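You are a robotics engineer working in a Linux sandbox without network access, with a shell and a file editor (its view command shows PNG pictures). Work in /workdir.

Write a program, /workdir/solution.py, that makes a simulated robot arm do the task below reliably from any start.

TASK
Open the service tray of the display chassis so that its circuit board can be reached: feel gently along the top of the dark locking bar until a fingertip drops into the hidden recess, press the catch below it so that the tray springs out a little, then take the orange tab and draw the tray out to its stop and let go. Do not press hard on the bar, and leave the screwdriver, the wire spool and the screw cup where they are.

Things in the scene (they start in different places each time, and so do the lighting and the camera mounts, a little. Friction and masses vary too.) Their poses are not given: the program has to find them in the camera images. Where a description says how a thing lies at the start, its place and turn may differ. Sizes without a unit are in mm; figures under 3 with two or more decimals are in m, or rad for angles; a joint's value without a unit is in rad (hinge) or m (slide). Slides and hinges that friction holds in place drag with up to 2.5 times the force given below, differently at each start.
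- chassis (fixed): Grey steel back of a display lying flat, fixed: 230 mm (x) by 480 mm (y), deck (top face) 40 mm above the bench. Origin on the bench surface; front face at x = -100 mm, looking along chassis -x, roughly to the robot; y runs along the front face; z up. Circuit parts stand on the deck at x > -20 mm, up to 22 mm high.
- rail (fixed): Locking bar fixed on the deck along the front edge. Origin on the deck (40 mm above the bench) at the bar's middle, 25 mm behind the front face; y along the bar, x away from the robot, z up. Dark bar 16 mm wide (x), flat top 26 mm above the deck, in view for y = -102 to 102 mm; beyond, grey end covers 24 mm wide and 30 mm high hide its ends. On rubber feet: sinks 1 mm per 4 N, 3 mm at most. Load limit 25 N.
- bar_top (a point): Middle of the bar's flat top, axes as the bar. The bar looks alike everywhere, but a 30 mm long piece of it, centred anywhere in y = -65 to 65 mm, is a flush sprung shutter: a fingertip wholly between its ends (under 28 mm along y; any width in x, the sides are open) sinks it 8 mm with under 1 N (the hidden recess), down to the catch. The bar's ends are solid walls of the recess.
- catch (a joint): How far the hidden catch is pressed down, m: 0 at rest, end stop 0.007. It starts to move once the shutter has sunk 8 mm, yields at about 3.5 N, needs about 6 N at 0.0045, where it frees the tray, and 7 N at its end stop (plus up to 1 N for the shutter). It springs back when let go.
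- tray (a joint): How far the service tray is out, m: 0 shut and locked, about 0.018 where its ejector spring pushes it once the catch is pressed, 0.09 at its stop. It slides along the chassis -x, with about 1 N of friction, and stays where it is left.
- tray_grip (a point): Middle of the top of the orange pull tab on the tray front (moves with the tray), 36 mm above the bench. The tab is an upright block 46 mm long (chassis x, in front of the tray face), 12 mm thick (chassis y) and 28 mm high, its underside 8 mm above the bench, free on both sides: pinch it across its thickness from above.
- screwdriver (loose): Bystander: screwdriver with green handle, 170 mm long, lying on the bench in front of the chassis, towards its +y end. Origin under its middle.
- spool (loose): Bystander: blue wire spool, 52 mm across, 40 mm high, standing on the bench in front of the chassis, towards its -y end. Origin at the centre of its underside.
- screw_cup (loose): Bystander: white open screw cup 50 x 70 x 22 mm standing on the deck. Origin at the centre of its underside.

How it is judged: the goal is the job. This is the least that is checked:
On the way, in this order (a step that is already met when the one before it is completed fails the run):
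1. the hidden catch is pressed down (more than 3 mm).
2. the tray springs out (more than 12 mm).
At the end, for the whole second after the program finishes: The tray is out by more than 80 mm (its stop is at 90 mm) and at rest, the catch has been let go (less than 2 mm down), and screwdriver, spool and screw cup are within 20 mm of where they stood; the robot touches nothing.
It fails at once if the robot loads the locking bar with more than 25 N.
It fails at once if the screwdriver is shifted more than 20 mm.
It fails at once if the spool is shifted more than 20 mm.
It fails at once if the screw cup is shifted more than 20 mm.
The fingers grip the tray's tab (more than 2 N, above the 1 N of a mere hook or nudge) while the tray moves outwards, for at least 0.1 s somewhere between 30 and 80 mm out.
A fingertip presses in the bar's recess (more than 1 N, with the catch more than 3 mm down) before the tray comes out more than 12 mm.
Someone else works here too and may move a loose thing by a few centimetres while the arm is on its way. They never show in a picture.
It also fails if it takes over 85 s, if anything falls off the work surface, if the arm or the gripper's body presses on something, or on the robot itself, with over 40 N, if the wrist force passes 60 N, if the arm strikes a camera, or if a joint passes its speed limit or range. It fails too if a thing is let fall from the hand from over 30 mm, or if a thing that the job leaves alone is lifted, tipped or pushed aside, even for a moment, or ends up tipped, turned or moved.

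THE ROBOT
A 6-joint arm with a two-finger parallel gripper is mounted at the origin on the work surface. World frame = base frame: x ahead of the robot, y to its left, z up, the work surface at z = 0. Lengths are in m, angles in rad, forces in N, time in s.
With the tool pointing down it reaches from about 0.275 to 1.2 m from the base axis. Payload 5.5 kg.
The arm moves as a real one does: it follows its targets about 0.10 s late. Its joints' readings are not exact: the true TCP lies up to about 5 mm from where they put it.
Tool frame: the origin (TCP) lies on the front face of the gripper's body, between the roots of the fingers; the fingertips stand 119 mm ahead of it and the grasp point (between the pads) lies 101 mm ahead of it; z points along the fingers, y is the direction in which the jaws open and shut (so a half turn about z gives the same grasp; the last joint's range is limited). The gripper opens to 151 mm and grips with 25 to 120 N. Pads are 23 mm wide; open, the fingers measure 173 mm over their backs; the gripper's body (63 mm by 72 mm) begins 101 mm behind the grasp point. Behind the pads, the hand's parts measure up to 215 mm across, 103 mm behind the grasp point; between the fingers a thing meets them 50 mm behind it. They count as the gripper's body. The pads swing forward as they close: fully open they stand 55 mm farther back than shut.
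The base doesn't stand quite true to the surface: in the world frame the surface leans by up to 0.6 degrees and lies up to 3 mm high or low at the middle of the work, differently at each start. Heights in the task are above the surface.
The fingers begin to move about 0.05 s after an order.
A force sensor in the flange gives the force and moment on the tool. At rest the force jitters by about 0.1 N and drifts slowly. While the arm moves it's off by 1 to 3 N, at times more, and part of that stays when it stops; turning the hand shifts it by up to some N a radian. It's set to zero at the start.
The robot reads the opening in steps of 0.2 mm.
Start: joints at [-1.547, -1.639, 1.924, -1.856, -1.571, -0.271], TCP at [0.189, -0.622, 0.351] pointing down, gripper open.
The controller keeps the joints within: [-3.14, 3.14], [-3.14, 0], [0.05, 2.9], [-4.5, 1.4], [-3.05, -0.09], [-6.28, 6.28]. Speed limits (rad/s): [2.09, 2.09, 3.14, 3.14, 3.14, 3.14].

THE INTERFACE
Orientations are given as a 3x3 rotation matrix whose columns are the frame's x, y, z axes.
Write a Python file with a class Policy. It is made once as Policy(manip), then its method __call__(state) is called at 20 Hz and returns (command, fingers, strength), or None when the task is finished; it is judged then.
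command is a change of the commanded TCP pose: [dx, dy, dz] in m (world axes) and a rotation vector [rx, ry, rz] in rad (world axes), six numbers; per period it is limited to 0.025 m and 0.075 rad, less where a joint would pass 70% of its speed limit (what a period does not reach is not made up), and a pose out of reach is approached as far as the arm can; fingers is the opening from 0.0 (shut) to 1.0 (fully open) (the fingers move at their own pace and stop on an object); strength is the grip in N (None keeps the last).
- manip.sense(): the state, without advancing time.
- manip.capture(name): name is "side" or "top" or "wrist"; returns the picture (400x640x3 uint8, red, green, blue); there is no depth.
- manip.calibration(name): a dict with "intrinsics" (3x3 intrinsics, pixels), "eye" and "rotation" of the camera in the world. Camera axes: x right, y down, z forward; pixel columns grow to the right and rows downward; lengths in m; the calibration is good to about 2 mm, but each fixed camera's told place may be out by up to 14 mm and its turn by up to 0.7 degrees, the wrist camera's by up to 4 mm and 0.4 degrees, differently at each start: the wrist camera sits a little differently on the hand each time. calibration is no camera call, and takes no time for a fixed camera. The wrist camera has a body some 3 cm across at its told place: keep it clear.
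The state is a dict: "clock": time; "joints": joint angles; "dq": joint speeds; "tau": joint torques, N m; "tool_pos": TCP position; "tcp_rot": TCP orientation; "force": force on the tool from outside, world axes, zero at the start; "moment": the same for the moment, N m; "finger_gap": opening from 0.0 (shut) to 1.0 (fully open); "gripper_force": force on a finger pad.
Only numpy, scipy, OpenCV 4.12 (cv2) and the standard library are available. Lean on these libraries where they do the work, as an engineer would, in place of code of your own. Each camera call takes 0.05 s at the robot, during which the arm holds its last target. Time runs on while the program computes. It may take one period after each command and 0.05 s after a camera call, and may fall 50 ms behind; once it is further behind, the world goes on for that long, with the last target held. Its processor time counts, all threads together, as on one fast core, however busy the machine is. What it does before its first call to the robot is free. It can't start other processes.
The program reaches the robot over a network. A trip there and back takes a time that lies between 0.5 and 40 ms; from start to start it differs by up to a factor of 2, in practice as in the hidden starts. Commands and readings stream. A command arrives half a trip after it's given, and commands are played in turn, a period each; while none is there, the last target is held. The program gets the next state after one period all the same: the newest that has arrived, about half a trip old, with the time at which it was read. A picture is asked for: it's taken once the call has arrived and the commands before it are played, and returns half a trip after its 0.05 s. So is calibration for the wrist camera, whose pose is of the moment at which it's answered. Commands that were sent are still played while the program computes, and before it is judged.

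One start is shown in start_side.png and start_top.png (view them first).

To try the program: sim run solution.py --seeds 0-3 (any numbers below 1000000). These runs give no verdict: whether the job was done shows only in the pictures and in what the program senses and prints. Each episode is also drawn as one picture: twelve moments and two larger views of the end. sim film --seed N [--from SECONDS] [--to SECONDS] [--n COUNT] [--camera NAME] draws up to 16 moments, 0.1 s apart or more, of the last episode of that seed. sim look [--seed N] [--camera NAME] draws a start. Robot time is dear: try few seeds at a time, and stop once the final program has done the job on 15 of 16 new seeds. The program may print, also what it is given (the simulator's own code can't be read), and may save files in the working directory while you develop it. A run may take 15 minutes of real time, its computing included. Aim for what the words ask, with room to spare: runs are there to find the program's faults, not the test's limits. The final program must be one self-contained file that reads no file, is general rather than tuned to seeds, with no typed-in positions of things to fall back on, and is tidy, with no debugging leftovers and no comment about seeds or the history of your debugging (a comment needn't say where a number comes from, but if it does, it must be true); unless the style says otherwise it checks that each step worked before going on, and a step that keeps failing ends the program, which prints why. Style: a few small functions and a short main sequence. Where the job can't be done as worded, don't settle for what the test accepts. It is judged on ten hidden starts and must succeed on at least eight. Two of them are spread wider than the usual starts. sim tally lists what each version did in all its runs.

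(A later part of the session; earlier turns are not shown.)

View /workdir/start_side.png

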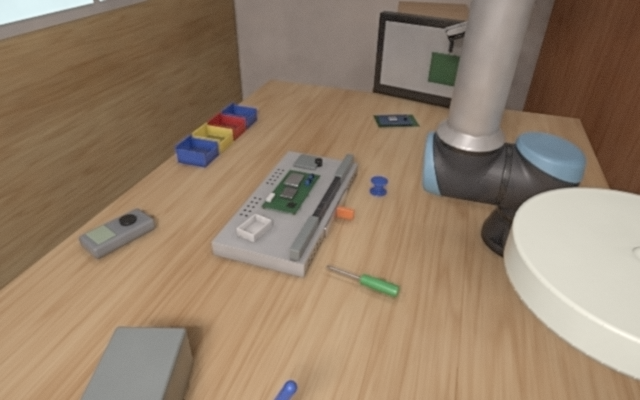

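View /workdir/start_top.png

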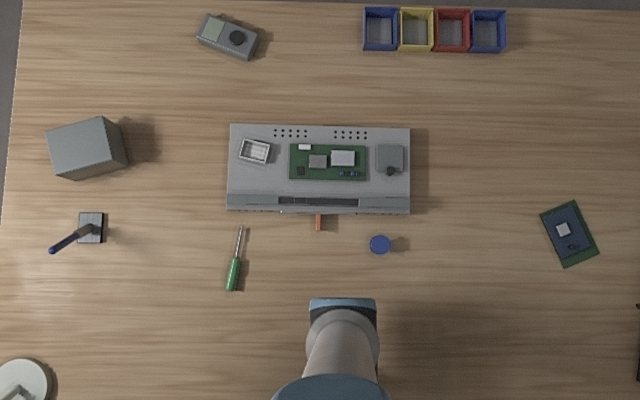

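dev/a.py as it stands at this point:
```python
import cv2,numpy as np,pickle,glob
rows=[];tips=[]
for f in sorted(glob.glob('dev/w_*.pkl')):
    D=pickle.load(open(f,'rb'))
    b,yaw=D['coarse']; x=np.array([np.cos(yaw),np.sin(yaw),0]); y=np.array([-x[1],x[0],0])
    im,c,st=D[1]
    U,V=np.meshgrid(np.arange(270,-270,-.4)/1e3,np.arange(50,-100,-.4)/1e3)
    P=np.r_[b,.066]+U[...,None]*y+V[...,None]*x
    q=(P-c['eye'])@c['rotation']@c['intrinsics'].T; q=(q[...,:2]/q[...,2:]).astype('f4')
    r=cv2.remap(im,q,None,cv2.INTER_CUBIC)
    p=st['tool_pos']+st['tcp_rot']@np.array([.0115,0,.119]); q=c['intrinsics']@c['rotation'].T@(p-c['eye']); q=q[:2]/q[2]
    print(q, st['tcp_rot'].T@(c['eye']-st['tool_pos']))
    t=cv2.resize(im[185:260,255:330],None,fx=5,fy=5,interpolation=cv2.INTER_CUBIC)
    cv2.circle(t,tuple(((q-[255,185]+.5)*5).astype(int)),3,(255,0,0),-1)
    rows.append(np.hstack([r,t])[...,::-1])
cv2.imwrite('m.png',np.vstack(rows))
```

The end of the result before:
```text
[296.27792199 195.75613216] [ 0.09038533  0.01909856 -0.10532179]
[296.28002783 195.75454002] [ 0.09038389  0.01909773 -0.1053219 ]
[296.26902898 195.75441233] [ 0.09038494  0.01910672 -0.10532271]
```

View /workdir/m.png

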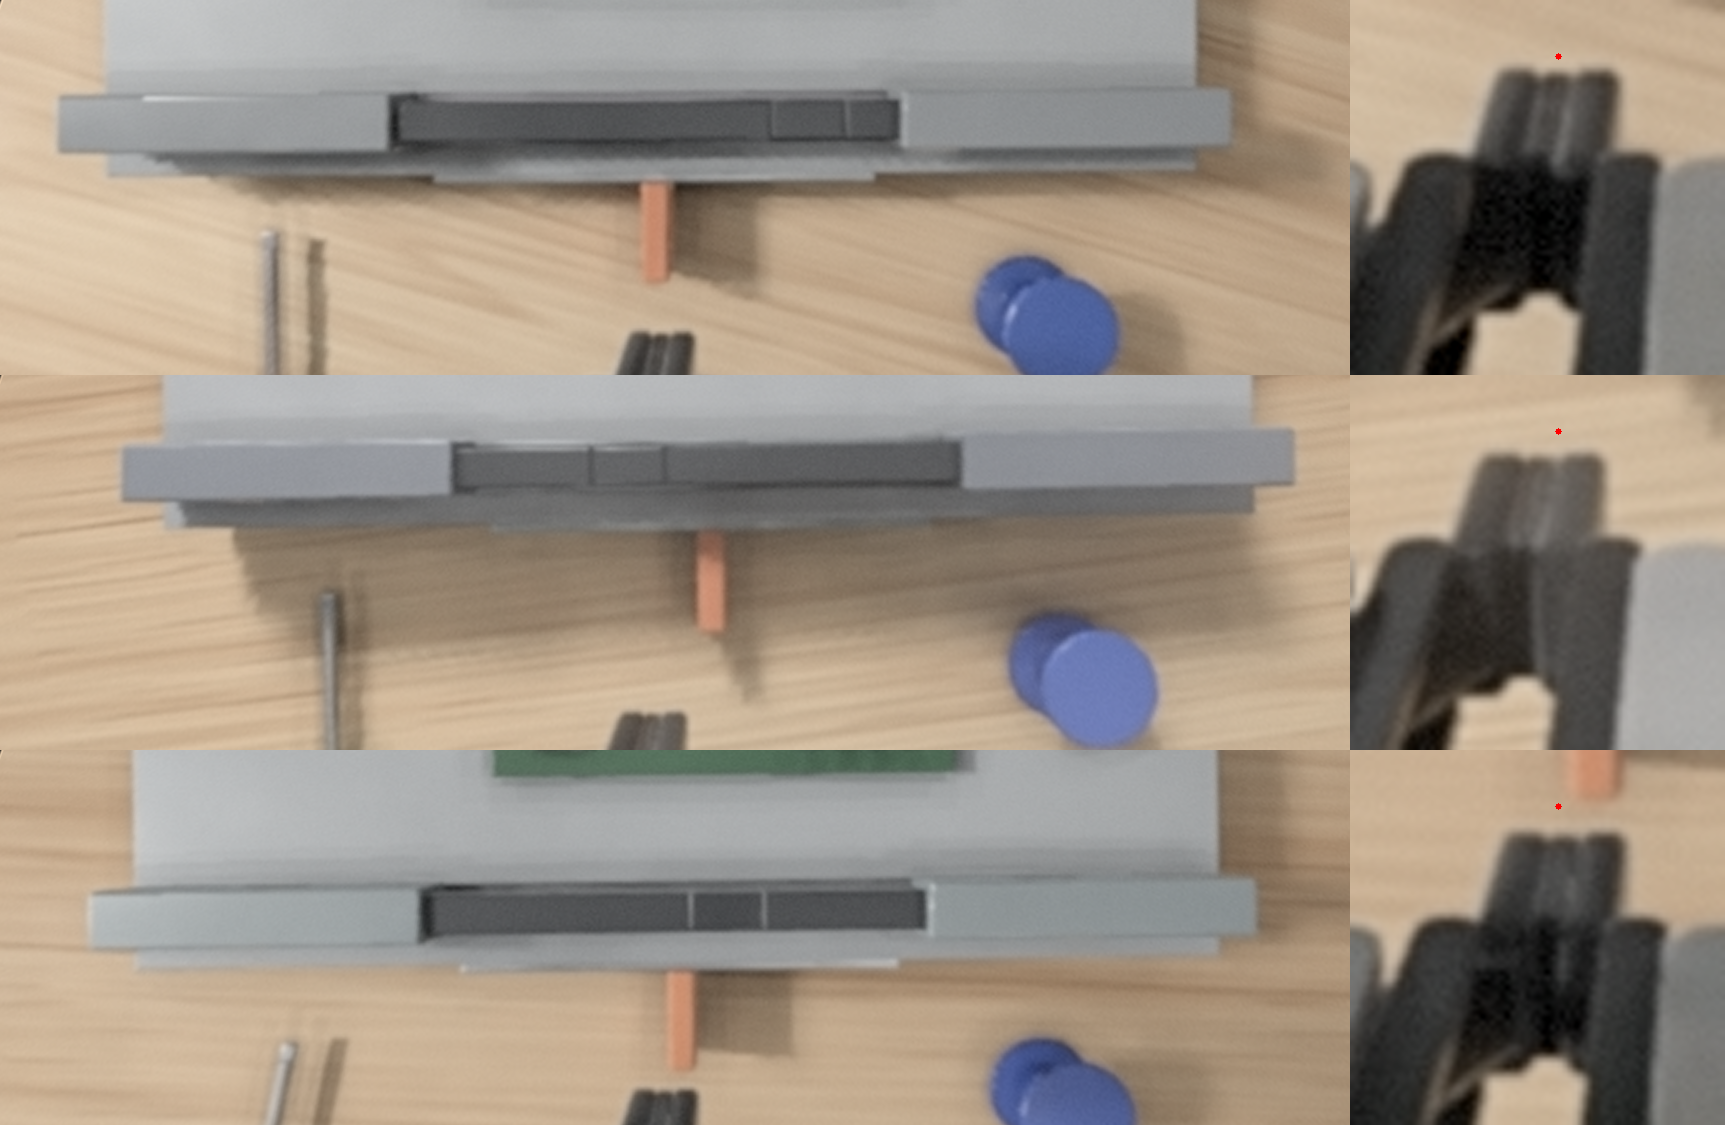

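```bash
cd /workdir; cat > solution.py <<'E'
"""Open the service tray: feel for the recess in the bar, press the catch, draw the tray out."""
import cv2
import numpy as np
from scipy.spatial.transform import Rotation

DT = 0.05
UP = np.array([0.0, 0.0, 1.0])
FINGER_LENGTH = 0.119
FULL_GAP = 0.151
GRIP_FORCE = 25.0
TRIES = 3

# Chassis geometry in m; heights are above the bench.
DECK_SIZE = (0.230, 0.480)
DECK_Z, BAR_Z, COVER_Z, TAB_Z = 0.040, 0.066, 0.070, 0.036
BAR_SETBACK = 0.025
BAR_HALF_WIDTH, BAR_HALF_LENGTH, COVER_HALF_WIDTH = 0.008, 0.102, 0.012
TAB_LENGTH, TAB_THICKNESS = 0.046, 0.012
TRAY_TRAVEL = 0.090

SWEEP_END = 0.078    # a fingertip this far from the bar's middle always rests on solid bar
FEEL_FORCE = 4.5
PRESS_DEPTH = 0.0165  # shutter 8 mm, catch 6.5 mm, rubber feet 2 mm
PRESS_LIMIT = 12.0


class StepFailed(Exception):
    """A step did not have its expected result."""


# ---------------------------------------------------------------- vision

def yaw_axes(yaw):
    return Rotation.from_euler("z", yaw).as_matrix()


def on_plane(camera, pixels, z):
    """World points at height z that the pixels look at."""
    rays = np.c_[pixels, np.ones(len(pixels))] @ np.linalg.inv(camera["intrinsics"]).T
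    rays = rays @ np.transpose(camera["rotation"])
    return camera["eye"] + rays * (z - camera["eye"][2]) / rays[:, 2:]


def plan_view(image, camera, centre, axes, half_size, step):
    """Resample a level patch round centre: rows run along the axes' x, columns along their y."""
    rows, cols = (round(half / step) for half in half_size)
    corner = centre - step * (rows * axes[:, 0] + cols * axes[:, 1])
    plane = np.c_[step * axes[:, 1], step * axes[:, 0], corner - camera["eye"]]
    homography = camera["intrinsics"] @ np.transpose(camera["rotation"]) @ plane
    return cv2.warpPerspective(image, homography, (2 * cols + 1, 2 * rows + 1),
                               flags=cv2.INTER_LINEAR | cv2.WARP_INVERSE_MAP,
                               borderMode=cv2.BORDER_REPLICATE)


def find_chassis(image, camera):
    """Rough middle of the bar's top and yaw, from the grey rectangle of the deck's size."""
    saturation = cv2.cvtColor(cv2.GaussianBlur(image, (0, 0), 0.8), cv2.COLOR_RGB2HSV)[..., 1]
    found = []
    for limit in range(20, 90, 10):
        grey = cv2.morphologyEx(np.uint8(saturation < limit), cv2.MORPH_OPEN, np.ones((3, 3)))
        for outline in cv2.findContours(grey, cv2.RETR_LIST, cv2.CHAIN_APPROX_SIMPLE)[0]:
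            points = np.float32(on_plane(camera, outline[:, 0], DECK_Z)[:, :2])
            centre, size, angle = cv2.minAreaRect(points)
            misfit = np.abs(np.sort(size) - DECK_SIZE).sum()
            found.append((misfit, centre, np.radians(angle + 90 * (size[0] > size[1]))))
    misfit, centre, yaw = min(found, default=(np.inf, None, None))
    if misfit > 0.06:
        raise StepFailed("the chassis is not seen in the top picture")
    if yaw_axes(yaw)[:2, 0] @ centre < 0:
        yaw += np.pi
    return np.r_[centre, BAR_Z] - (DECK_SIZE[0] / 2 - BAR_SETBACK) * yaw_axes(yaw)[:, 0], yaw


def bar_template(step):
    """Edges of the bar and its end covers in plan view: lengthwise ones, and crosswise ones."""
    x, y = (step * np.abs(np.arange(-n, n + 1)) for n in (round(0.016 / step), round(0.2 / step)))
    x, y = np.meshgrid(x, y, indexing="ij")
    half_width = np.where(y < BAR_HALF_LENGTH, BAR_HALF_WIDTH, COVER_HALF_WIDTH)
    lengthwise = np.exp(-((x - half_width) / 0.0015) ** 2)
    crosswise = np.exp(-((y - BAR_HALF_LENGTH) / 0.0015) ** 2) * (x < BAR_HALF_WIDTH)
    return np.float32(np.dstack([lengthwise, 3 * crosswise]))


def find_bar(image, camera, guess, yaw_guess, step=0.001):
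    """Middle of the bar's top and yaw, by matching the bar's edges near a rough pose."""
    grey = np.log(np.float32(cv2.cvtColor(image, cv2.COLOR_RGB2GRAY)) + 10)
    template, centre = bar_template(step), np.r_[guess[:2], COVER_Z]
    found = []
    for yaw in yaw_guess + np.radians(np.arange(-4, 4.1, 0.2)):
        view = plan_view(grey, camera, centre, yaw_axes(yaw), (0.056, 0.245), step)
        edges = np.sqrt(np.abs(np.dstack(np.gradient(view))))
        scores = cv2.matchTemplate(edges, template, cv2.TM_CCOEFF_NORMED)
        _, score, _, (col, row) = cv2.minMaxLoc(scores)
        shift = step * (np.array([row, col]) - np.array(scores.shape) // 2)
        found.append((score, yaw, guess + yaw_axes(yaw)[:, :2] @ shift))
    score, yaw, middle = max(found, key=lambda match: match[0])
    if score < 0.2:
        raise StepFailed("the bar is not seen in the wrist picture")
    return middle, yaw


def find_tab(image, camera, guess, axes, step=0.0005):
    """Middle of the tab's top, from the outer end of the orange strip near a guess."""
    view = np.float32(plan_view(image, camera, guess, axes, (0.07, 0.035), step)) + 1
    redness = cv2.GaussianBlur(np.log(view[..., 0] * view[..., 2] / view[..., 1] ** 2), (0, 0), 1)
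    bench, peak = np.percentile(redness, [50, 98.5])
    orange = np.uint8(redness > (bench + peak) / 2)
    _, labels, stats, _ = cv2.connectedComponentsWithStats(orange)
    rows, cols = np.nonzero(labels == 1 + np.argmax(stats[1:, cv2.CC_STAT_AREA]))
    length = step * np.ptp(np.percentile(rows, [1, 99]))
    width = step ** 2 * len(rows) / max(length, step)
    if peak - bench < 0.1 or abs(length - TAB_LENGTH) > 0.012 or abs(width - TAB_THICKNESS) > 0.006:
        raise StepFailed("the tab is not seen in the wrist picture")
    outer_end = step * (np.array([np.percentile(rows, 1), cols.mean()]) - np.array(orange.shape) // 2)
    return guess + axes[:, :2] @ (outer_end + [TAB_LENGTH / 2, 0])


# ---------------------------------------------------------------- robot

class Policy:
    """Each step is a generator that yields one TCP pose change per control period."""

    def __init__(self, manip):
        self.manip = manip
        self.state = manip.sense()
        self.gap = 0.0
        self.axes = np.eye(3)   # chassis axes in the world
        self.zero = np.zeros(3)
        self.steps = self.main()

    def __call__(self, state):
        self.state = state
        try:
            return next(self.steps), self.gap / FULL_GAP, GRIP_FORCE
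        except StopIteration:
            return None
        except StepFailed as why:
            print(f"Stopped: {why}")
            return None

    def tip(self):
        return self.state["tool_pos"] + FINGER_LENGTH * np.asarray(self.state["tcp_rot"])[:, 2]

    def force(self):
        """Force on the tool since the last tare, in chassis axes."""
        return (self.state["force"] - self.zero) @ self.axes

    def drive(self, vx=0.0, vy=0.0, vz=0.0):
        """One period's command for a velocity in chassis axes."""
        return np.r_[self.axes @ [vx, vy, vz] * DT, 0, 0, 0]

    def wait(self, seconds):
        for _ in range(round(seconds / DT)):
            yield self.drive()

    def tare(self):
        readings = []
        for command in self.wait(0.25):
            readings.append(self.state["force"])
            yield command
        self.zero = np.mean(readings, axis=0)

    def move(self, goal, speed=0.2):
        """From rest, take the fingertips straight to goal, pointing down with the jaws along the bar."""
        turn = self.axes @ np.diag([1, -1, -1]) @ np.transpose(self.state["tcp_rot"])
        change = np.r_[goal + FINGER_LENGTH * UP - self.state["tool_pos"],
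                       Rotation.from_matrix(turn).as_rotvec()]
        seconds = max(np.linalg.norm(change[:3]) / speed, np.linalg.norm(change[3:]) / 0.7, 0.3)
        phase = np.linspace(0, np.pi, round(seconds * np.pi / 2 / DT) + 1)
        start_force = self.force()
        for share in np.diff(-np.cos(phase)) / 2:
            if np.linalg.norm(self.force() - start_force) > 18:
                raise StepFailed("the hand ran into something")
            yield share * change
        yield from self.wait(0.3)
        if np.linalg.norm(self.tip() - goal) > 0.005:
            raise StepFailed("the arm did not reach its goal")

    def rise(self, height):
        yield from self.wait(0.2)
        yield from self.move(np.r_[self.tip()[:2], height], speed=0.12)

    def picture(self, name):
        return self.manip.capture(name), self.manip.calibration(name)

    def retry(self, step, *args):
        """Run a step until it works, lifting the hand clear after each failure."""
        for _ in range(TRIES):
            try:
                return (yield from step(*args))
            except StepFailed as why:
                print(f"{step.__name__}: {why}")
                yield from self.rise(max(self.tip()[2], BAR_Z + 0.05))
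        raise StepFailed(f"{step.__name__} failed {TRIES} times")

    def locate(self):
        """Middles of the bar's top and of the tab's top, with the tray shut."""
        bar, yaw = find_chassis(*self.picture("top"))
        self.axes = yaw_axes(yaw)
        yield from self.move(bar + self.axes @ [-0.07, 0.015, 0.08], speed=0.35)
        view = self.picture("wrist")
        bar, yaw = find_bar(*view, bar, yaw)
        self.axes = yaw_axes(yaw)
        tab = bar + self.axes @ [-BAR_SETBACK - TAB_LENGTH / 2, 0, TAB_Z - BAR_Z]
        return bar, find_tab(*view, tab, self.axes)

    def look_at_tab(self, guess):
        """Middle of the tab's top, seen with the wrist camera over the tab's centre line."""
        camera_offset = (self.manip.calibration("wrist")["eye"] - self.tip()) @ self.axes
        yield from self.move(guess + self.axes @ [-0.015, -camera_offset[1], 0.125])
        return find_tab(*self.picture("wrist"), guess, self.axes)

    def touch_bar(self, point):
        """Lower the shut fingers on to the bar; returns the height of its unloaded top."""
        self.gap = 0.0
        yield from self.move(np.r_[point[:2], BAR_Z + 0.04])
        yield from self.move(point + 0.013 * UP, speed=0.08)
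        yield from self.tare()
        held = 0
        while held < 6:
            if self.tip()[2] < point[2] - 0.014:
                raise StepFailed("the fingertips did not meet the bar")
            load = self.force()[2]
            held = held + 1 if load > 0.7 * FEEL_FORCE else 0
            yield self.drive(vz=0.005 * np.clip(load / FEEL_FORCE - 1, -1, 1))
        return self.tip()[2] + self.force()[2] / 4000

    def feel_for_recess(self, bar, top, direction):
        """Slide along the bar under a light load until the fingertips sink; returns the top's height there."""
        level = self.tip()[2]
        sink = top - level
        while self.tip()[2] > level - 0.003:
            _, drag, load = self.force()
            if direction * (self.tip() - bar) @ self.axes[:, 1] > SWEEP_END:
                raise StepFailed("no recess was felt along the bar")
            if max(abs(drag), load) > PRESS_LIMIT:
                raise StepFailed("the fingertips caught on the bar")
            supported = load > 0.5 * FEEL_FORCE
            if supported:
                level += 0.1 * (self.tip()[2] - level)
            yield self.drive(vy=0.012 * direction * supported,
                             vz=(0.0003 if supported else 0.001) * (load - FEEL_FORCE))
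        for _ in range(5):   # clear of the wall just passed
            yield self.drive(vy=0.008 * direction)
        return level + sink

    def press_catch(self, top):
        yield from self.wait(0.2)
        while self.force()[2] < PRESS_LIMIT - 2:
            to_go = self.tip()[2] - (top - PRESS_DEPTH)
            if to_go < 0.0003:
                break
            yield self.drive(vz=-np.clip(2 * to_go, 0.002, 0.006))
        yield from self.wait(0.8)

    def unlock(self, bar, shut_tab):
        """Find and press the catch, from the nearer end of the bar; returns where the tab has sprung to."""
        direction = -np.copysign(1, (self.tip() - bar) @ self.axes[:, 1])
        top = yield from self.touch_bar(bar - direction * SWEEP_END * self.axes[:, 1])
        top = yield from self.feel_for_recess(bar, top, direction)
        yield from self.press_catch(top)
        yield from self.rise(BAR_Z + 0.04)
        tab = yield from self.look_at_tab(shut_tab - 0.018 * self.axes[:, 0])
        if self.tray_out(tab, shut_tab) < 0.010:
            raise StepFailed("the tray did not spring out")
        return tab, top - BAR_Z

    def tray_out(self, tab, shut_tab):
        return (shut_tab - tab) @ self.axes[:, 0]

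    def give_way(self, vx=0.0):
        """Move along the tray's slide while yielding to forces across it."""
        _, side, lift = self.force()
        vy, vz = (np.clip(0.0002 * (f - np.clip(f, -1.5, 1.5)), -0.004, 0.004) for f in (side, lift))
        return self.drive(vx, vy, vz)

    def pinch(self, tab):
        self.gap = 0.04
        grip = tab - 0.003 * self.axes[:, 0]
        yield from self.move(grip + 0.045 * UP)
        yield from self.move(grip - 0.02 * UP, speed=0.05)
        yield from self.tare()
        for self.gap in np.r_[np.linspace(0.024, 0.008, 40), np.zeros(15)]:
            yield self.give_way()
        if abs(self.state["finger_gap"] * FULL_GAP - TAB_THICKNESS) > 0.004:
            raise StepFailed("the fingers did not close on the tab")

    def pull_to_stop(self, distance):
        """Pull until the stop is felt, creeping where it is expected, then take the load off."""
        start, speed = self.tip(), 0.0
        while True:
            to_go = distance - self.tray_out(self.tip(), start)
            if self.force()[0] > (8 if to_go < 0.008 else 15) or to_go < -0.008:
                break
            speed = min(speed + 0.003, np.clip(1.5 * (to_go - 0.004), 0.004, 0.03))
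            yield self.give_way(-speed)
        for _ in range(12):
            yield self.give_way(np.clip(0.0002 * (self.force()[0] - 3), 0, 0.003))

    def draw_tray(self, shut_tab, bench):
        """Take the tab where it was last seen, draw it out, let go, and check by camera."""
        try:
            yield from self.pinch(self.tab + bench * UP)
            start = self.tip()
            yield from self.pull_to_stop(TRAY_TRAVEL - self.tray_out(self.tab, shut_tab))
            self.tab = self.tab - self.tray_out(self.tip(), start) * self.axes[:, 0]
        finally:
            self.gap = 0.04
        yield from self.wait(0.5)
        yield from self.rise(BAR_Z + 0.03)
        self.tab = yield from self.look_at_tab(self.tab)
        out = self.tray_out(self.tab, shut_tab)
        if out < TRAY_TRAVEL - 0.006:
            raise StepFailed(f"the tray is only {1000 * out:.0f} mm out")
        return out

    def main(self):
        bar, shut_tab = yield from self.retry(self.locate)
        self.tab, bench = yield from self.retry(self.unlock, bar, shut_tab)
        out = yield from self.retry(self.draw_tray, shut_tab, bench)
        print(f"Done: the tray is {1000 * out:.0f} mm out")
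E
cat > dev/a.py <<'E'
import cv2,numpy as np,pickle,glob,sys,time
sys.path.insert(0,'.')
src=open('solution.py').read().replace("    if score < 0.2","    print('score',score)\n    if score < 0.2").replace("    if peak - bench <","    print('tab',bench,peak,length,width)\n    if peak - bench <")
exec(src)
np.set_printoptions(precision=4,suppress=True)
for f in sorted(glob.glob('dev/w_*.pkl')):
    D=pickle.load(open(f,'rb'))
    t=time.time();b,yaw=find_chassis(*D['top']);print(f,b,yaw,time.time()-t)
    for i in (0,1):
        t=time.time();b2,y2=find_bar(*D[i][:2],b,yaw);A=yaw_axes(y2)
        tab=find_tab(*D[i][:2],b2+A@[-.048,0,-.03],A)
        print('  ',b2,y2%6.2832,(tab-b2)@A,time.time()-t)
E
python3 dev/a.py
```

```text
dev/w_5155.pkl [0.5149 0.0341 0.066 ] 0.2957119812516776 0.06323003768920898
score 0.4517534375190735
tab -0.017653729766607285 0.12320275381207463 0.043500000000000004 0.014568965517241378
   [0.5149 0.0477 0.066 ] 0.2992026397556663 [-0.05   -0.0014 -0.03  ] 1.0774226188659668
score 0.46135377883911133
tab -0.01149459183216095 0.1310158774256706 0.043500000000000004 0.013379310344827583
   [0.5142 0.0464 0.066 ] 0.2992026397556663 [-0.049  -0.0007 -0.03  ] 1.0812342166900635
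dev/w_5705.pkl [0.5701 0.0275 0.066 ] 6.166043636629416 0.09156680107116699
score 0.504173755645752
tab -0.01675526425242424 0.13281356245279308 0.043500000000000004 0.014591954022988504
   [0.5838 0.014  0.066 ] 6.180006270645371 [-0.0505 -0.0008 -0.03  ] 1.1468842029571533
score 0.536030650138855
tab -0.017301183193922043 0.13838704526424403 0.043500000000000004 0.01386206896551724
   [0.5837 0.013  0.066 ] 6.180006270645371 [-0.051   0.0001 -0.03  ] 1.076463222503662
dev/w_6498.pkl [ 0.6499 -0.0741  0.066 ] 0.04552264838591778 0.04675149917602539
score 0.4325338304042816
tab -0.02213633619248867 0.0928916312754154 0.044 0.014096590909090908
   [ 0.6359 -0.0749  0.066 ] 0.052503965393895166 [-0.0495  0.0002 -0.03  ] 1.0632691383361816
score 0.45438438653945923
tab -0.01039797067642212 0.09627955630421632 0.043500000000000004 0.012770114942528735
   [ 0.6359 -0.0748  0.066 ] 0.04901330688990651 [-0.0495  0.0002 -0.03  ] 1.0516915321350098
```

```bash
cd /workdir; python3 - <<'E'
s=open('solution.py').read()
s=s.replace("np.log(view[..., 0] * view[..., 2] / view[..., 1] ** 2)","np.log(view[..., 0] / view[..., 1])").replace("[50, 98.5]","[70, 98.5]")
open('solution.py','w').write(s)
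E
python3 dev/a.py | grep -v score
cat > dev/tail.py <<'E'

import pickle
_P=Policy
class Policy(_P):
    def __init__(s,m):
        s.log=[];s.pics=[];s.notes=[];super().__init__(m)
    def picture(s,n):
        p=super().picture(n);s.pics.append(p);return p
    def look_at_tab(s,g):
        t=yield from super().look_at_tab(g); print('tab vs guess',np.round(1e3*(t-g)@s.axes,1)); return t
    def locate(s):
        b,t=yield from super().locate(); s.bar=b; print('bar',np.round(b,4),'yaw',round(np.degrees(np.arctan2(s.axes[1,0],s.axes[0,0])),1),'tab',np.round(1e3*(t-b)@s.axes,1)); return b,t
    def __call__(s,st):
        r=super().__call__(st)
        g=s.steps;n=[]
        while g is not None and hasattr(g,'gi_code'): n.append(g.gi_code.co_name); g=g.gi_yieldfrom
        s.log.append((st['clock'],s.tip(),s.force(),st['finger_gap']*151,st['gripper_force'],'/'.join(n[2:]),None if r is None else r[0]))
        if r is None or len(s.log)%200==0:
            if hasattr(s,'bar'):
                f='/workdir/dev/log_%d.pkl'%(s.bar[0]*1e4)
                pickle.dump((s.log,s.pics,s.bar,s.axes),open(f,'wb'))
                if r is None: print(f)
        return r
E
cat > dev/plot.py <<'E'
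import pickle,sys,numpy as np,cv2
def panel(t,ys,lo,hi,name,marks,W=1500,H=170):
    im=np.full((H,W,3),255,'u1');X=lambda t_:(40+(t_-t[0])/(t[-1]-t[0])*(W-45));Y=lambda y:H-5-(np.clip(y,lo,hi)-lo)/(hi-lo)*(H-10)
    for v in np.linspace(lo,hi,7):
        cv2.line(im,(40,int(Y(v))),(W,int(Y(v))),(220,220,220));cv2.putText(im,'%.0f'%v,(2,int(Y(v))+3),0,.35,(0,0,0))
    for s in range(int(t[0])+1,int(t[-1])+1,2): cv2.putText(im,str(s),(int(X(s)),H-2),0,.35,(0,0,0))
    for m,n in marks: cv2.line(im,(int(X(m)),0),(int(X(m)),H),(200,200,120))
    for y,c in zip(ys,[(0,0,255),(0,160,0),(255,0,0),(0,0,0)]): cv2.polylines(im,[np.c_[X(t),Y(y)].astype('i4')],False,c,1,cv2.LINE_AA)
    cv2.putText(im,name,(45,14),0,.45,(0,0,0));return im
out=[]
for f in sys.argv[1:]:
    L,pics,bar,A=pickle.load(open(f,'rb'))
    t=np.array([l[0] for l in L]);p=(np.array([l[1] for l in L])-bar)@A*1e3;F=np.array([l[2] for l in L])
    marks=[(l[0],l[5]) for a,l in zip(L,L[1:]) if a[5].split('/')[:3]!=l[5].split('/')[:3]]
    out+=[panel(t,F.T,-9,18,f+' F xyz=rgb',marks,H=240),panel(t,[p[:,2],p[:,1]/5,np.array([l[3] for l in L])-12],-20,10,'z, y/5, gap-12',marks)]
cv2.imwrite('m.png',np.vstack(out))
E
cat solution.py dev/tail.py > dev/t.py; sim run dev/t.py --seeds 1-2
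```

```text
dev/w_5155.pkl [0.5149 0.0341 0.066 ] 0.2957119812516776 0.05456185340881348
tab 0.14035610854625702 0.340201136469841 0.0415 0.017656626506024096
   [0.5149 0.0477 0.066 ] 0.2992026397556663 [-0.0505 -0.0021 -0.03  ] 1.0741627216339111
tab 0.13679000735282898 0.35361001193523384 0.042 0.01586904761904762
   [0.5142 0.0464 0.066 ] 0.2992026397556663 [-0.0495 -0.0011 -0.03  ] 1.0712859630584717
dev/w_5705.pkl [0.5701 0.0275 0.066 ] 6.166043636629416 0.05050802230834961
tab 0.13665838539600372 0.33059000968933105 0.0415 0.01722289156626506
   [0.5838 0.014  0.066 ] 6.180006270645371 [-0.0515 -0.0008 -0.03  ] 1.0750784873962402
tab 0.1367713361978531 0.34211817085742946 0.0425 0.01568235294117647
   [0.5837 0.013  0.066 ] 6.180006270645371 [-0.052   0.0001 -0.03  ] 1.0770666599273682
dev/w_6498.pkl [ 0.6499 -0.0741  0.066 ] 0.04552264838591778 0.04776597023010254
tab 0.13922889530658722 0.32705032825469954 0.041915 0.01561493498747465
   [ 0.6359 -0.0749  0.066 ] 0.052503965393895166 [-0.0509 -0.0005 -0.03  ] 1.0925049781799316
tab 0.13572973012924194 0.3367774337530133 0.042 0.013999999999999999
   [ 0.6359 -0.0748  0.066 ] 0.04901330688990651 [-0.0505 -0.0002 -0.03  ] 1.0792086124420166
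seed 1: ran (52.97 s, 0.4 s of it while the program computed)
  peaks (forces smoothed over 0.04 s; joint_speed as a share of its limit): {'wrist_N': 20.99, 'joint_speed': 0.36}
  printed:
    bar [0.5838 0.014  0.066 ] yaw -5.9 tab [-51.9  -0.6 -30. ]
    unlock: the hand ran into something
    unlock: the hand ran into something
    unlock: the hand ran into something
    Stopped: unlock failed 3 times
    /workdir/dev/log_5838.pkl
seed 2: ran (58.62 s, 0.62 s of it while the program computed)
  peaks (forces smoothed over 0.04 s; joint_speed as a share of its limit): {'wrist_N': 21.95, 'joint_speed': 0.32}
  printed:
    bar [ 0.6359 -0.0748  0.066 ] yaw 2.8 tab [-50.5   0.4 -30. ]
    unlock: the hand ran into something
    unlock: the hand ran into something
    unlock: the hand ran into something
    Stopped: unlock failed 3 times
    /workdir/dev/log_6358.pkl
seed 1 drawn, picture: /workdir/pics/film_6_1.png
seed 2 drawn, picture: /workdir/pics/film_6_2.png
2 run
```

```bash
cd /workdir; python3 dev/plot.py dev/log_5838.pkl dev/log_6358.pkl
```

View /workdir/m.png

View /workdir/pics/film_6_1.png

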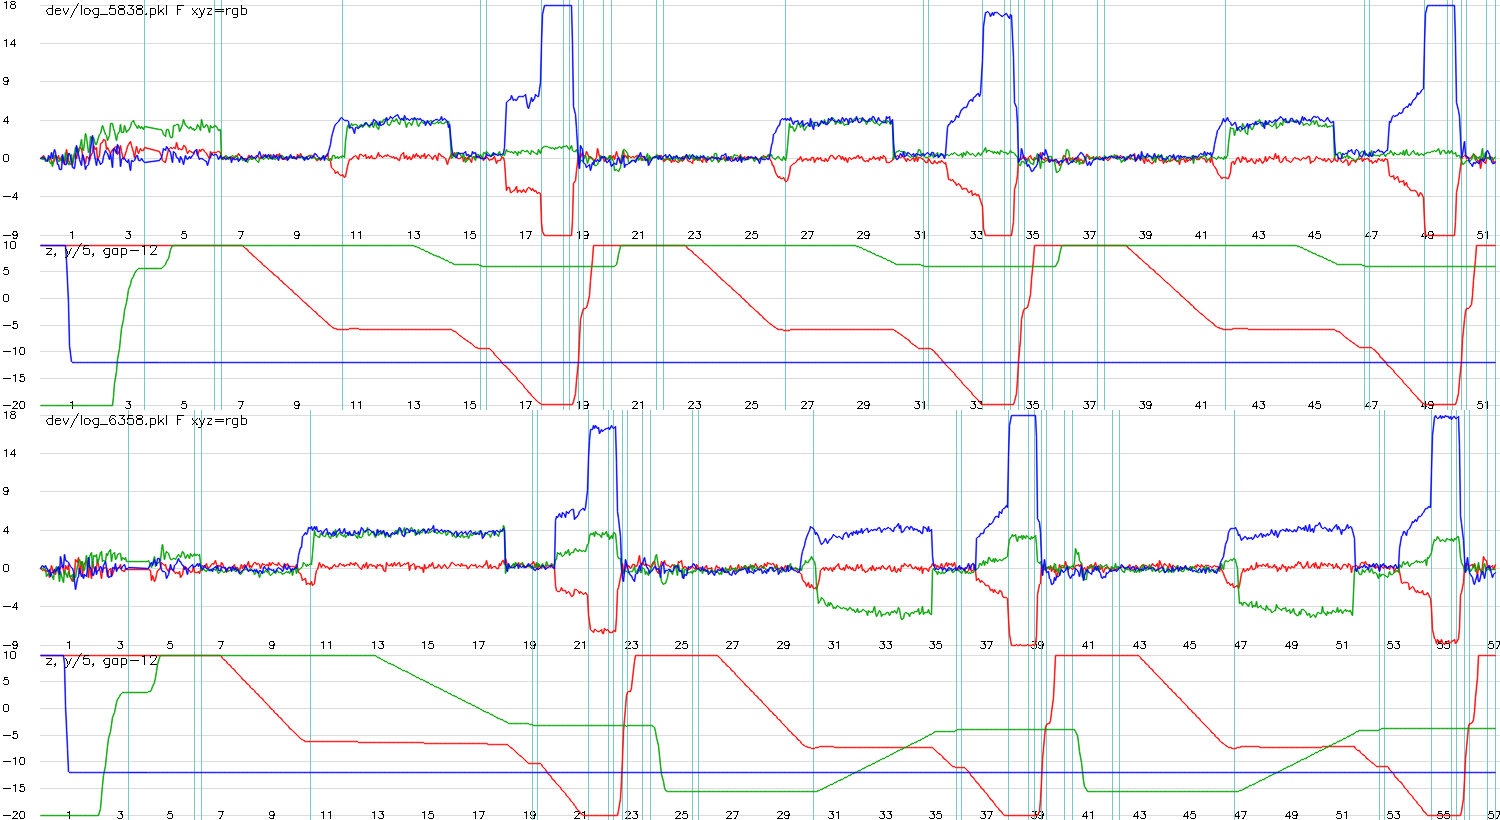

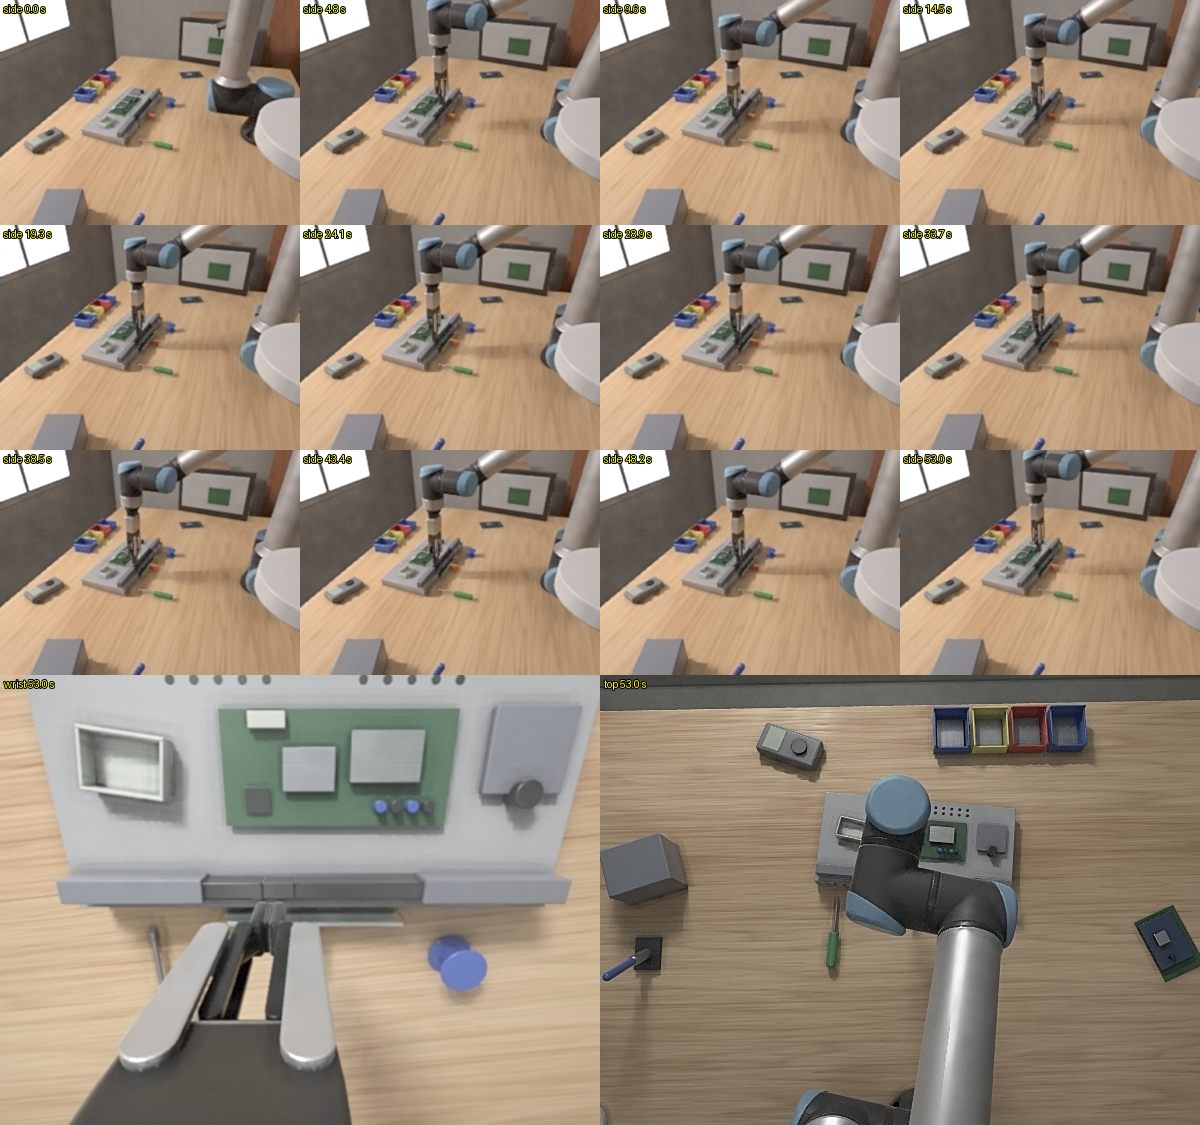

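```bash
cd /workdir; cat > dev/b.py <<'E'
import pickle,sys,numpy as np
np.set_printoptions(precision=2,suppress=True)
L,pics,bar,A=pickle.load(open(sys.argv[1],'rb'))
for l in L:
    if any(float(a)<=l[0]<=float(b) for a,b in zip(sys.argv[2::2],sys.argv[3::2])): print('%.2f'%l[0],(l[1]-bar)@A*1e3,l[2],'%.1f %.1f'%(l[3],l[4]),l[5], None if l[6] is None else l[6][:3]@A*2e4)
E
python3 dev/b.py dev/log_5838.pkl 9.8 10.7 14.1 14.6 16 17.8 31.7 33.4;  python3 dev/b.py dev/log_6358.pkl 19.8 21.5
```

```text
9.80 [ 0.01 77.99 -2.72] [-0.2  -0.11  0.48] 0.0 0.0 unlock/touch_bar [ 0.    0.   -4.47]
9.85 [ 0.   77.99 -2.96] [-0.26  0.04  0.27] 0.0 0.0 unlock/touch_bar [ 0.   0.  -4.7]
9.90 [ 0.   78.   -3.18] [-0.05 -0.16  0.09] -0.0 0.0 unlock/touch_bar [ 0.    0.   -4.91]
9.95 [ 0.01 77.99 -3.41] [-0.27 -0.02 -0.04] 0.0 0.0 unlock/touch_bar [ 0.  0. -5.]
10.00 [ 0.01 77.99 -3.64] [ 0.05  0.08 -0.19] 0.0 0.0 unlock/touch_bar [ 0.  0. -5.]
10.05 [ 0.01 77.99 -3.89] [0.09 0.31 0.37] 0.0 0.0 unlock/touch_bar [ 0.    0.   -4.59]
10.10 [ 0.01 77.99 -4.13] [-0.04  0.1  -0.21] 0.0 0.0 unlock/touch_bar [ 0.  0. -5.]
10.15 [ 0.01 77.99 -4.38] [0.22 0.05 0.2 ] 0.0 0.0 unlock/touch_bar [ 0.    0.   -4.78]
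10.20 [ 0.01 77.99 -4.62] [ 0.52 -0.18  0.37] 0.0 0.0 unlock/touch_bar [ 0.    0.   -4.59]
10.25 [ 0.01 77.99 -4.85] [ 0.01 -0.2   0.79] 0.0 0.4 unlock/touch_bar [ 0.    0.   -4.13]
10.30 [ 0.02 78.   -5.07] [-0.43 -0.07  1.58] 0.0 0.8 unlock/touch_bar [ 0.    0.   -3.24]
10.35 [ 0.03 78.   -5.27] [-1.13 -0.29  2.5 ] 0.0 1.2 unlock/touch_bar [ 0.    0.   -2.22]
10.40 [ 0.04 78.   -5.45] [-1.14  0.34  2.97] 0.0 1.5 unlock/touch_bar [ 0.   0.  -1.7]
10.45 [ 0.04 78.   -5.6 ] [-1.44  0.37  3.7 ] 0.0 1.7 unlock/touch_bar [ 0.    0.   -0.89]
10.50 [ 0.04 78.   -5.71] [-1.82  0.04  4.01] 0.0 1.9 unlock/touch_bar [ 0.    0.   -0.55]
10.55 [ 0.05 78.   -5.78] [-1.58  0.21  4.26] 0.0 2.1 unlock/touch_bar [ 0.    0.   -0.27]
10.60 [ 0.05 78.   -5.83] [-1.74 -0.08  4.37] 0.0 2.1 unlock/touch_bar [ 0.    0.   -0.14]
10.65 [ 0.05 78.   -5.85] [-2.05  0.2   4.72] 0.0 2.2 unlock/touch_bar [0.   0.   0.24]
10.70 [ 0.05 78.   -5.87] [-2.04  0.1   4.74] 0.0 2.2 unlock/touch_bar [0.   0.   0.27]
14.10 [ 0.39 39.4  -5.84] [-0.29  4.36  4.58] 0.0 2.3 unlock/feel_for_recess [ -0.   -12.     0.02]
14.15 [ 0.39 38.8  -5.84] [0.52 4.1  4.45] 0.0 2.3 unlock/feel_for_recess [ -0.   -12.    -0.02]
14.20 [ 0.39 38.2  -5.84] [0.5  4.35 4.58] 0.0 2.3 unlock/feel_for_recess [ -0.   -12.     0.02]
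14.25 [ 0.39 37.6  -5.84] [0.2  4.13 4.94] 0.0 2.3 unlock/feel_for_recess [ -0.   -12.     0.13]
14.30 [ 0.39 37.   -5.84] [0.18 4.09 4.42] 0.0 2.3 unlock/feel_for_recess [ -0.   -12.    -0.02]
14.35 [ 0.39 36.41 -5.84] [0.12 4.05 4.63] 0.0 2.3 unlock/feel_for_recess [ -0.   -12.     0.04]
14.40 [ 0.39 35.82 -5.84] [-0.02  4.35  4.51] 0.0 2.3 unlock/feel_for_recess [ -0. -12.   0.]
14.45 [ 0.39 35.21 -5.84] [-0.68  4.19  4.36] 0.0 2.3 unlock/feel_for_recess [ -0.   -12.    -0.04]
14.50 [ 0.39 34.6  -5.84] [-0.25  4.34  3.68] 0.0 2.2 unlock/feel_for_recess [ -0.   -12.    -0.25]
14.55 [ 0.38 33.99 -5.84] [-0.01  3.95  3.98] 0.0 2.2 unlock/feel_for_recess [ -0.   -12.    -0.16]
14.60 [ 0.35 33.29 -5.87] [ 0.57 -0.01  1.47] 0.0 0.7 unlock/feel_for_recess [ 0.    0.   -3.03]
16.00 [ 0.05 29.83 -9.65] [-0.18  0.27  0.21] 0.0 0.2 unlock/press_catch [ 0.  0. -6.]
16.05 [ 0.04 29.83 -9.92] [-0.15  0.62  0.34] 0.0 0.2 unlock/press_catch [ 0.  0. -6.]
16.10 [  0.04  29.83 -10.21] [0.04 0.38 0.65] 0.0 0.3 unlock/press_catch [ 0.  0. -6.]
16.15 [  0.03  29.83 -10.52] [0.21 0.63 0.47] 0.0 0.3 unlock/press_catch [ 0.  0. -6.]
16.20 [  0.03  29.83 -10.82] [-0.59  0.43  0.43] 0.0 0.3 unlock/press_catch [ 0.  0. -6.]
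16.25 [  0.03  29.83 -11.12] [-0.21  0.45  0.36] 0.0 0.3 unlock/press_catch [ 0.  0. -6.]
16.30 [  0.02  29.83 -11.42] [-0.24  0.79  0.4 ] 0.0 0.3 unlock/press_catch [ 0.  0. -6.]
16.35 [  0.02  29.83 -11.73] [-0.25  0.31  0.46] 0.0 0.3 unlock/press_catch [ 0.  0. -6.]
16.40 [  0.02  29.83 -12.02] [0.05 0.22 0.45] 0.0 0.3 unlock/press_catch [ 0.  0. -6.]
16.45 [  0.01  29.83 -12.33] [0.04 0.46 0.55] 0.0 0.3 unlock/press_catch [ 0.  0. -6.]
16.50 [  0.01  29.83 -12.63] [-0.41  0.37  1.29] 0.0 0.7 unlock/press_catch [ 0.  0. -6.]
16.55 [  0.07  29.83 -12.83] [-3.73  1.03  6.52] 0.0 3.3 unlock/press_catch [ 0.  0. -6.]
16.60 [  0.08  29.83 -13.06] [-3.46  0.78  6.62] 0.0 3.4 unlock/press_catch [ 0.  0. -6.]
16.65 [  0.08  29.83 -13.34] [-3.4   0.86  6.92] 0.0 3.4 unlock/press_catch [ 0.  0. -6.]
16.70 [  0.07  29.83 -13.63] [-3.98  0.72  6.88] 0.0 3.4 unlock/press_catch [ 0.  0. -6.]
16.75 [  0.07  29.83 -13.93] [-3.97  0.82  7.34] 0.0 3.4 unlock/press_catch [ 0.  0. -6.]
16.80 [  0.07  29.83 -14.23] [-3.75  0.6   6.8 ] 0.0 3.4 unlock/press_catch [ 0.  0. -6.]
16.85 [  0.07  29.83 -14.53] [-3.81  0.76  6.93] 0.0 3.4 unlock/press_catch [ 0.  0. -6.]
16.90 [  0.06  29.83 -14.83] [-3.35  0.72  6.85] 0.0 3.5 unlock/press_catch [ 0.  0. -6.]
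16.95 [  0.06  29.83 -15.13] [-4.02  0.33  7.06] 0.0 3.4 unlock/press_catch [ 0.  0. -6.]
17.00 [  0.06  29.83 -15.43] [-3.74  0.79  7.29] 0.0 3.5 unlock/press_catch [ 0.  0. -6.]
17.05 [  0.06  29.83 -15.73] [-3.76  0.59  7.27] 0.0 3.5 unlock/press_catch [ 0.  0. -6.]
17.10 [  0.05  29.83 -16.03] [-3.96  0.93  7.26] 0.0 3.6 unlock/press_catch [ 0.  0. -6.]
17.15 [  0.05  29.83 -16.33] [-3.66  0.96  7.31] 0.0 3.7 unlock/press_catch [ 0.  0. -6.]
17.20 [  0.05  29.83 -16.63] [-3.91  0.76  7.42] 0.0 3.8 unlock/press_catch [ 0.  0. -6.]
17.25 [  0.05  29.83 -16.93] [-4.02  0.86  7.53] 0.0 3.9 unlock/press_catch [ 0.  0. -6.]
17.30 [  0.03  29.83 -17.26] [-3.6   0.91  6.08] 0.0 3.2 unlock/press_catch [ 0.  0. -6.]
17.35 [  0.03  29.83 -17.56] [-3.43  0.7   5.86] 0.0 3.2 unlock/press_catch [ 0.  0. -6.]
17.40 [  0.03  29.83 -17.86] [-3.5   0.51  6.67] 0.0 3.3 unlock/press_catch [ 0.  0. -6.]
17.45 [  0.03  29.83 -18.16] [-3.77  0.97  7.1 ] 0.0 3.4 unlock/press_catch [ 0.  0. -6.]
17.50 [  0.03  29.83 -18.46] [-3.58  0.75  6.72] 0.0 3.5 unlock/press_catch [ 0.    0.   -5.44]
17.55 [  0.03  29.83 -18.75] [-3.88  0.69  6.97] 0.0 3.6 unlock/press_catch [ 0.    0.   -4.84]
17.60 [  0.02  29.83 -19.05] [-3.79  0.62  7.5 ] 0.0 3.6 unlock/press_catch [ 0.    0.   -4.26]
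17.65 [  0.02  29.83 -19.32] [-4.18  0.5   7.25] 0.0 3.7 unlock/press_catch [ 0.    0.   -3.72]
17.70 [  0.02  29.83 -19.56] [-3.98  1.03  7.26] 0.0 3.8 unlock/press_catch [ 0.    0.   -3.23]
17.75 [  0.02  29.83 -19.78] [-4.13  0.59  8.87] 0.0 4.4 unlock/press_catch [ 0.   0.  -2.8]
17.80 [  0.06  29.82 -19.88] [-7.5   1.09 13.49] 0.0 6.9 unlock/press_catch/wait [0. 0. 0.]
31.70 [ 0.06 29.8  -9.75] [-0.63  0.14  0.68] 0.0 0.2 unlock/press_catch [ 0.  0. -6.]
31.75 [  0.05  29.8  -10.02] [-0.22  0.21  0.24] 0.0 0.2 unlock/press_catch [ 0.  0. -6.]
31.80 [  0.05  29.8  -10.31] [-0.46  0.49  0.23] 0.0 0.3 unlock/press_catch [ 0.  0. -6.]
31.85 [  0.04  29.81 -10.61] [-0.56  0.68  0.48] 0.0 0.3 unlock/press_catch [ 0.  0. -6.]
31.90 [  0.04  29.8  -10.92] [-0.41  0.12  0.08] 0.0 0.3 unlock/press_catch [ 0.  0. -6.]
31.95 [  0.03  29.81 -11.22] [-0.54  0.54  0.37] 0.0 0.3 unlock/press_catch [ 0.  0. -6.]
32.00 [  0.03  29.8  -11.52] [-0.24  0.42  0.54] 0.0 0.3 unlock/press_catch [ 0.  0. -6.]
32.05 [  0.03  29.8  -11.82] [-0.4   0.39  0.42] 0.0 0.3 unlock/press_catch [ 0.  0. -6.]
32.10 [  0.03  29.81 -12.12] [-0.57  0.32 -0.03] 0.0 0.3 unlock/press_catch [ 0.  0. -6.]
32.15 [  0.02  29.81 -12.43] [-0.55  0.29  0.5 ] 0.0 0.3 unlock/press_catch [ 0.  0. -6.]
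32.20 [  0.03  29.81 -12.72] [-1.54  0.42  3.57] 0.0 1.9 unlock/press_catch [ 0.  0. -6.]
32.25 [  0.06  29.8  -12.95] [-2.52  0.38  3.95] 0.0 2.0 unlock/press_catch [ 0.  0. -6.]
32.30 [  0.06  29.81 -13.23] [-2.49  0.3   4.03] 0.0 2.1 unlock/press_catch [ 0.  0. -6.]
32.35 [  0.05  29.8  -13.52] [-2.59  0.6   4.46] 0.0 2.1 unlock/press_catch [ 0.  0. -6.]
32.40 [  0.05  29.81 -13.81] [-2.54  0.44  4.23] 0.0 2.2 unlock/press_catch [ 0.  0. -6.]
32.45 [  0.05  29.81 -14.11] [-2.81  0.67  4.46] 0.0 2.3 unlock/press_catch [ 0.  0. -6.]
32.50 [  0.05  29.81 -14.4 ] [-2.86  0.52  4.67] 0.0 2.4 unlock/press_catch [ 0.  0. -6.]
32.55 [  0.05  29.81 -14.7 ] [-3.21  0.49  5.02] 0.0 2.5 unlock/press_catch [ 0.  0. -6.]
32.60 [  0.05  29.81 -15.  ] [-2.99  0.31  4.79] 0.0 2.5 unlock/press_catch [ 0.  0. -6.]
32.65 [  0.05  29.81 -15.29] [-3.01  0.39  5.17] 0.0 2.6 unlock/press_catch [ 0.  0. -6.]
32.70 [  0.04  29.81 -15.59] [-3.41  0.52  5.72] 0.0 2.7 unlock/press_catch [ 0.  0. -6.]
32.75 [  0.04  29.8  -15.89] [-3.63  0.13  5.69] 0.0 2.8 unlock/press_catch [ 0.  0. -6.]
32.80 [  0.04  29.81 -16.19] [-3.53  0.71  5.95] 0.0 2.9 unlock/press_catch [ 0.  0. -6.]
32.85 [  0.04  29.81 -16.48] [-3.59  0.37  6.01] 0.0 2.9 unlock/press_catch [ 0.  0. -6.]
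32.90 [  0.04  29.81 -16.78] [-3.57  0.85  6.02] 0.0 3.0 unlock/press_catch [ 0.  0. -6.]
32.95 [  0.03  29.81 -17.08] [-4.01  0.65  6.61] 0.0 3.1 unlock/press_catch [ 0.  0. -6.]
33.00 [  0.03  29.8  -17.37] [-4.06  0.46  6.79] 0.0 3.2 unlock/press_catch [ 0.  0. -6.]
33.05 [  0.03  29.81 -17.67] [-3.78  0.4   6.96] 0.0 3.3 unlock/press_catch [ 0.  0. -6.]
33.10 [  0.03  29.81 -17.97] [-4.33  0.61  6.65] 0.0 3.3 unlock/press_catch [ 0.  0. -6.]
33.15 [  0.03  29.8  -18.26] [-4.27  0.45  7.12] 0.0 3.4 unlock/press_catch [ 0.    0.   -5.92]
33.20 [  0.02  29.81 -18.56] [-4.16  0.21  7.28] 0.0 3.5 unlock/press_catch [ 0.    0.   -5.32]
33.25 [  0.02  29.81 -18.86] [-4.34  0.38  7.48] 0.0 3.6 unlock/press_catch [ 0.    0.   -4.73]
33.30 [  0.02  29.8  -19.14] [-4.21  0.66  7.6 ] 0.0 3.7 unlock/press_catch [ 0.    0.   -4.16]
33.35 [  0.02  29.8  -19.41] [-4.64  0.49  7.26] 0.0 3.7 unlock/press_catch [ 0.    0.   -3.63]
33.40 [  0.02  29.8  -19.65] [-4.92  0.32  7.65] 0.0 3.8 unlock/press_catch [ 0.    0.   -3.15]
19.84 [  0.04 -16.4  -11.18] [0.31 0.12 0.37] 0.0 0.3 unlock/press_catch [ 0.  0. -6.]
19.89 [  0.04 -16.39 -11.48] [-0.03  0.28 -0.17] 0.0 0.3 unlock/press_catch [ 0.  0. -6.]
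19.94 [  0.03 -16.39 -11.78] [0.38 0.84 0.02] 0.0 0.3 unlock/press_catch [ 0.  0. -6.]
19.99 [  0.03 -16.39 -12.08] [0.39 0.4  0.07] 0.0 0.3 unlock/press_catch [ 0.  0. -6.]
20.04 [  0.03 -16.39 -12.38] [0.34 0.37 0.14] 0.0 0.3 unlock/press_catch [ 0.  0. -6.]
20.09 [  0.03 -16.39 -12.68] [0.09 0.34 0.36] 0.0 0.3 unlock/press_catch [ 0.  0. -6.]
20.14 [  0.03 -16.38 -12.99] [0.59 0.5  0.29] 0.0 0.3 unlock/press_catch [ 0.  0. -6.]
20.19 [  0.03 -16.38 -13.28] [0.35 0.43 0.12] 0.0 0.3 unlock/press_catch [ 0.  0. -6.]
20.24 [  0.03 -16.38 -13.59] [0.05 0.34 0.01] 0.0 0.3 unlock/press_catch [ 0.  0. -6.]
20.29 [  0.07 -16.39 -13.83] [-2.01  1.09  5.59] 0.0 2.9 unlock/press_catch [ 0.  0. -6.]
20.34 [  0.1  -16.4  -14.02] [-2.59  1.05  6.03] 0.0 3.2 unlock/press_catch [ 0.  0. -6.]
20.39 [  0.1  -16.4  -14.29] [-2.69  1.88  5.96] 0.0 3.2 unlock/press_catch [ 0.  0. -6.]
20.44 [  0.11 -16.39 -14.57] [-2.67  1.65  6.48] 0.0 3.3 unlock/press_catch [ 0.  0. -6.]
20.49 [  0.1  -16.39 -14.86] [-2.62  1.86  6.06] 0.0 3.3 unlock/press_catch [ 0.  0. -6.]
20.54 [  0.1  -16.39 -15.16] [-2.22  1.55  5.97] 0.0 3.3 unlock/press_catch [ 0.  0. -6.]
20.59 [  0.11 -16.39 -15.46] [-2.66  1.34  6.53] 0.0 3.3 unlock/press_catch [ 0.  0. -6.]
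20.64 [  0.11 -16.39 -15.76] [-2.59  1.67  6.34] 0.0 3.3 unlock/press_catch [ 0.  0. -6.]
20.69 [  0.1  -16.39 -16.06] [-2.54  1.94  6.02] 0.0 3.3 unlock/press_catch [ 0.  0. -6.]
20.74 [  0.1  -16.39 -16.36] [-2.91  1.69  6.65] 0.0 3.3 unlock/press_catch [ 0.  0. -6.]
20.79 [  0.1  -16.38 -16.66] [-2.72  2.2   6.44] 0.0 3.4 unlock/press_catch [ 0.  0. -6.]
20.84 [  0.1  -16.38 -16.96] [-2.85  1.51  6.65] 0.0 3.5 unlock/press_catch [ 0.  0. -6.]
20.89 [  0.1  -16.38 -17.25] [-3.03  1.77  6.84] 0.0 3.5 unlock/press_catch [ 0.  0. -6.]
20.94 [  0.1  -16.38 -17.55] [-3.25  1.84  6.94] 0.0 3.6 unlock/press_catch [ 0.  0. -6.]
20.99 [  0.1  -16.38 -17.84] [-3.24  1.86  6.92] 0.0 3.7 unlock/press_catch [ 0.  0. -6.]
21.04 [  0.1  -16.38 -18.14] [-2.49  2.26  5.7 ] 0.0 2.8 unlock/press_catch [ 0.  0. -6.]
21.09 [  0.1  -16.37 -18.47] [-2.53  2.27  5.91] 0.0 3.2 unlock/press_catch [ 0.  0. -6.]
21.14 [  0.1  -16.37 -18.77] [-2.52  2.14  5.98] 0.0 3.3 unlock/press_catch [ 0.  0. -6.]
21.19 [  0.1  -16.37 -19.07] [-2.76  1.99  6.37] 0.0 3.3 unlock/press_catch [ 0.    0.   -5.92]
21.24 [  0.1  -16.37 -19.37] [-2.97  2.25  6.68] 0.0 3.4 unlock/press_catch [ 0.    0.   -5.33]
21.29 [  0.1  -16.37 -19.66] [-2.69  2.13  6.77] 0.0 3.5 unlock/press_catch [ 0.    0.   -4.74]
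21.34 [  0.1  -16.37 -19.95] [-2.9   2.    6.99] 0.0 3.6 unlock/press_catch [ 0.    0.   -4.16]
21.39 [  0.1  -16.37 -20.22] [-3.06  2.07  7.  ] 0.0 3.6 unlock/press_catch [ 0.    0.   -3.63]
21.44 [  0.1  -16.36 -20.46] [-2.96  1.93  6.82] 0.0 3.7 unlock/press_catch [ 0.    0.   -3.14]
21.49 [  0.1  -16.36 -20.67] [-2.85  1.96  7.15] 0.0 3.8 unlock/press_catch [ 0.    0.   -2.71]
```

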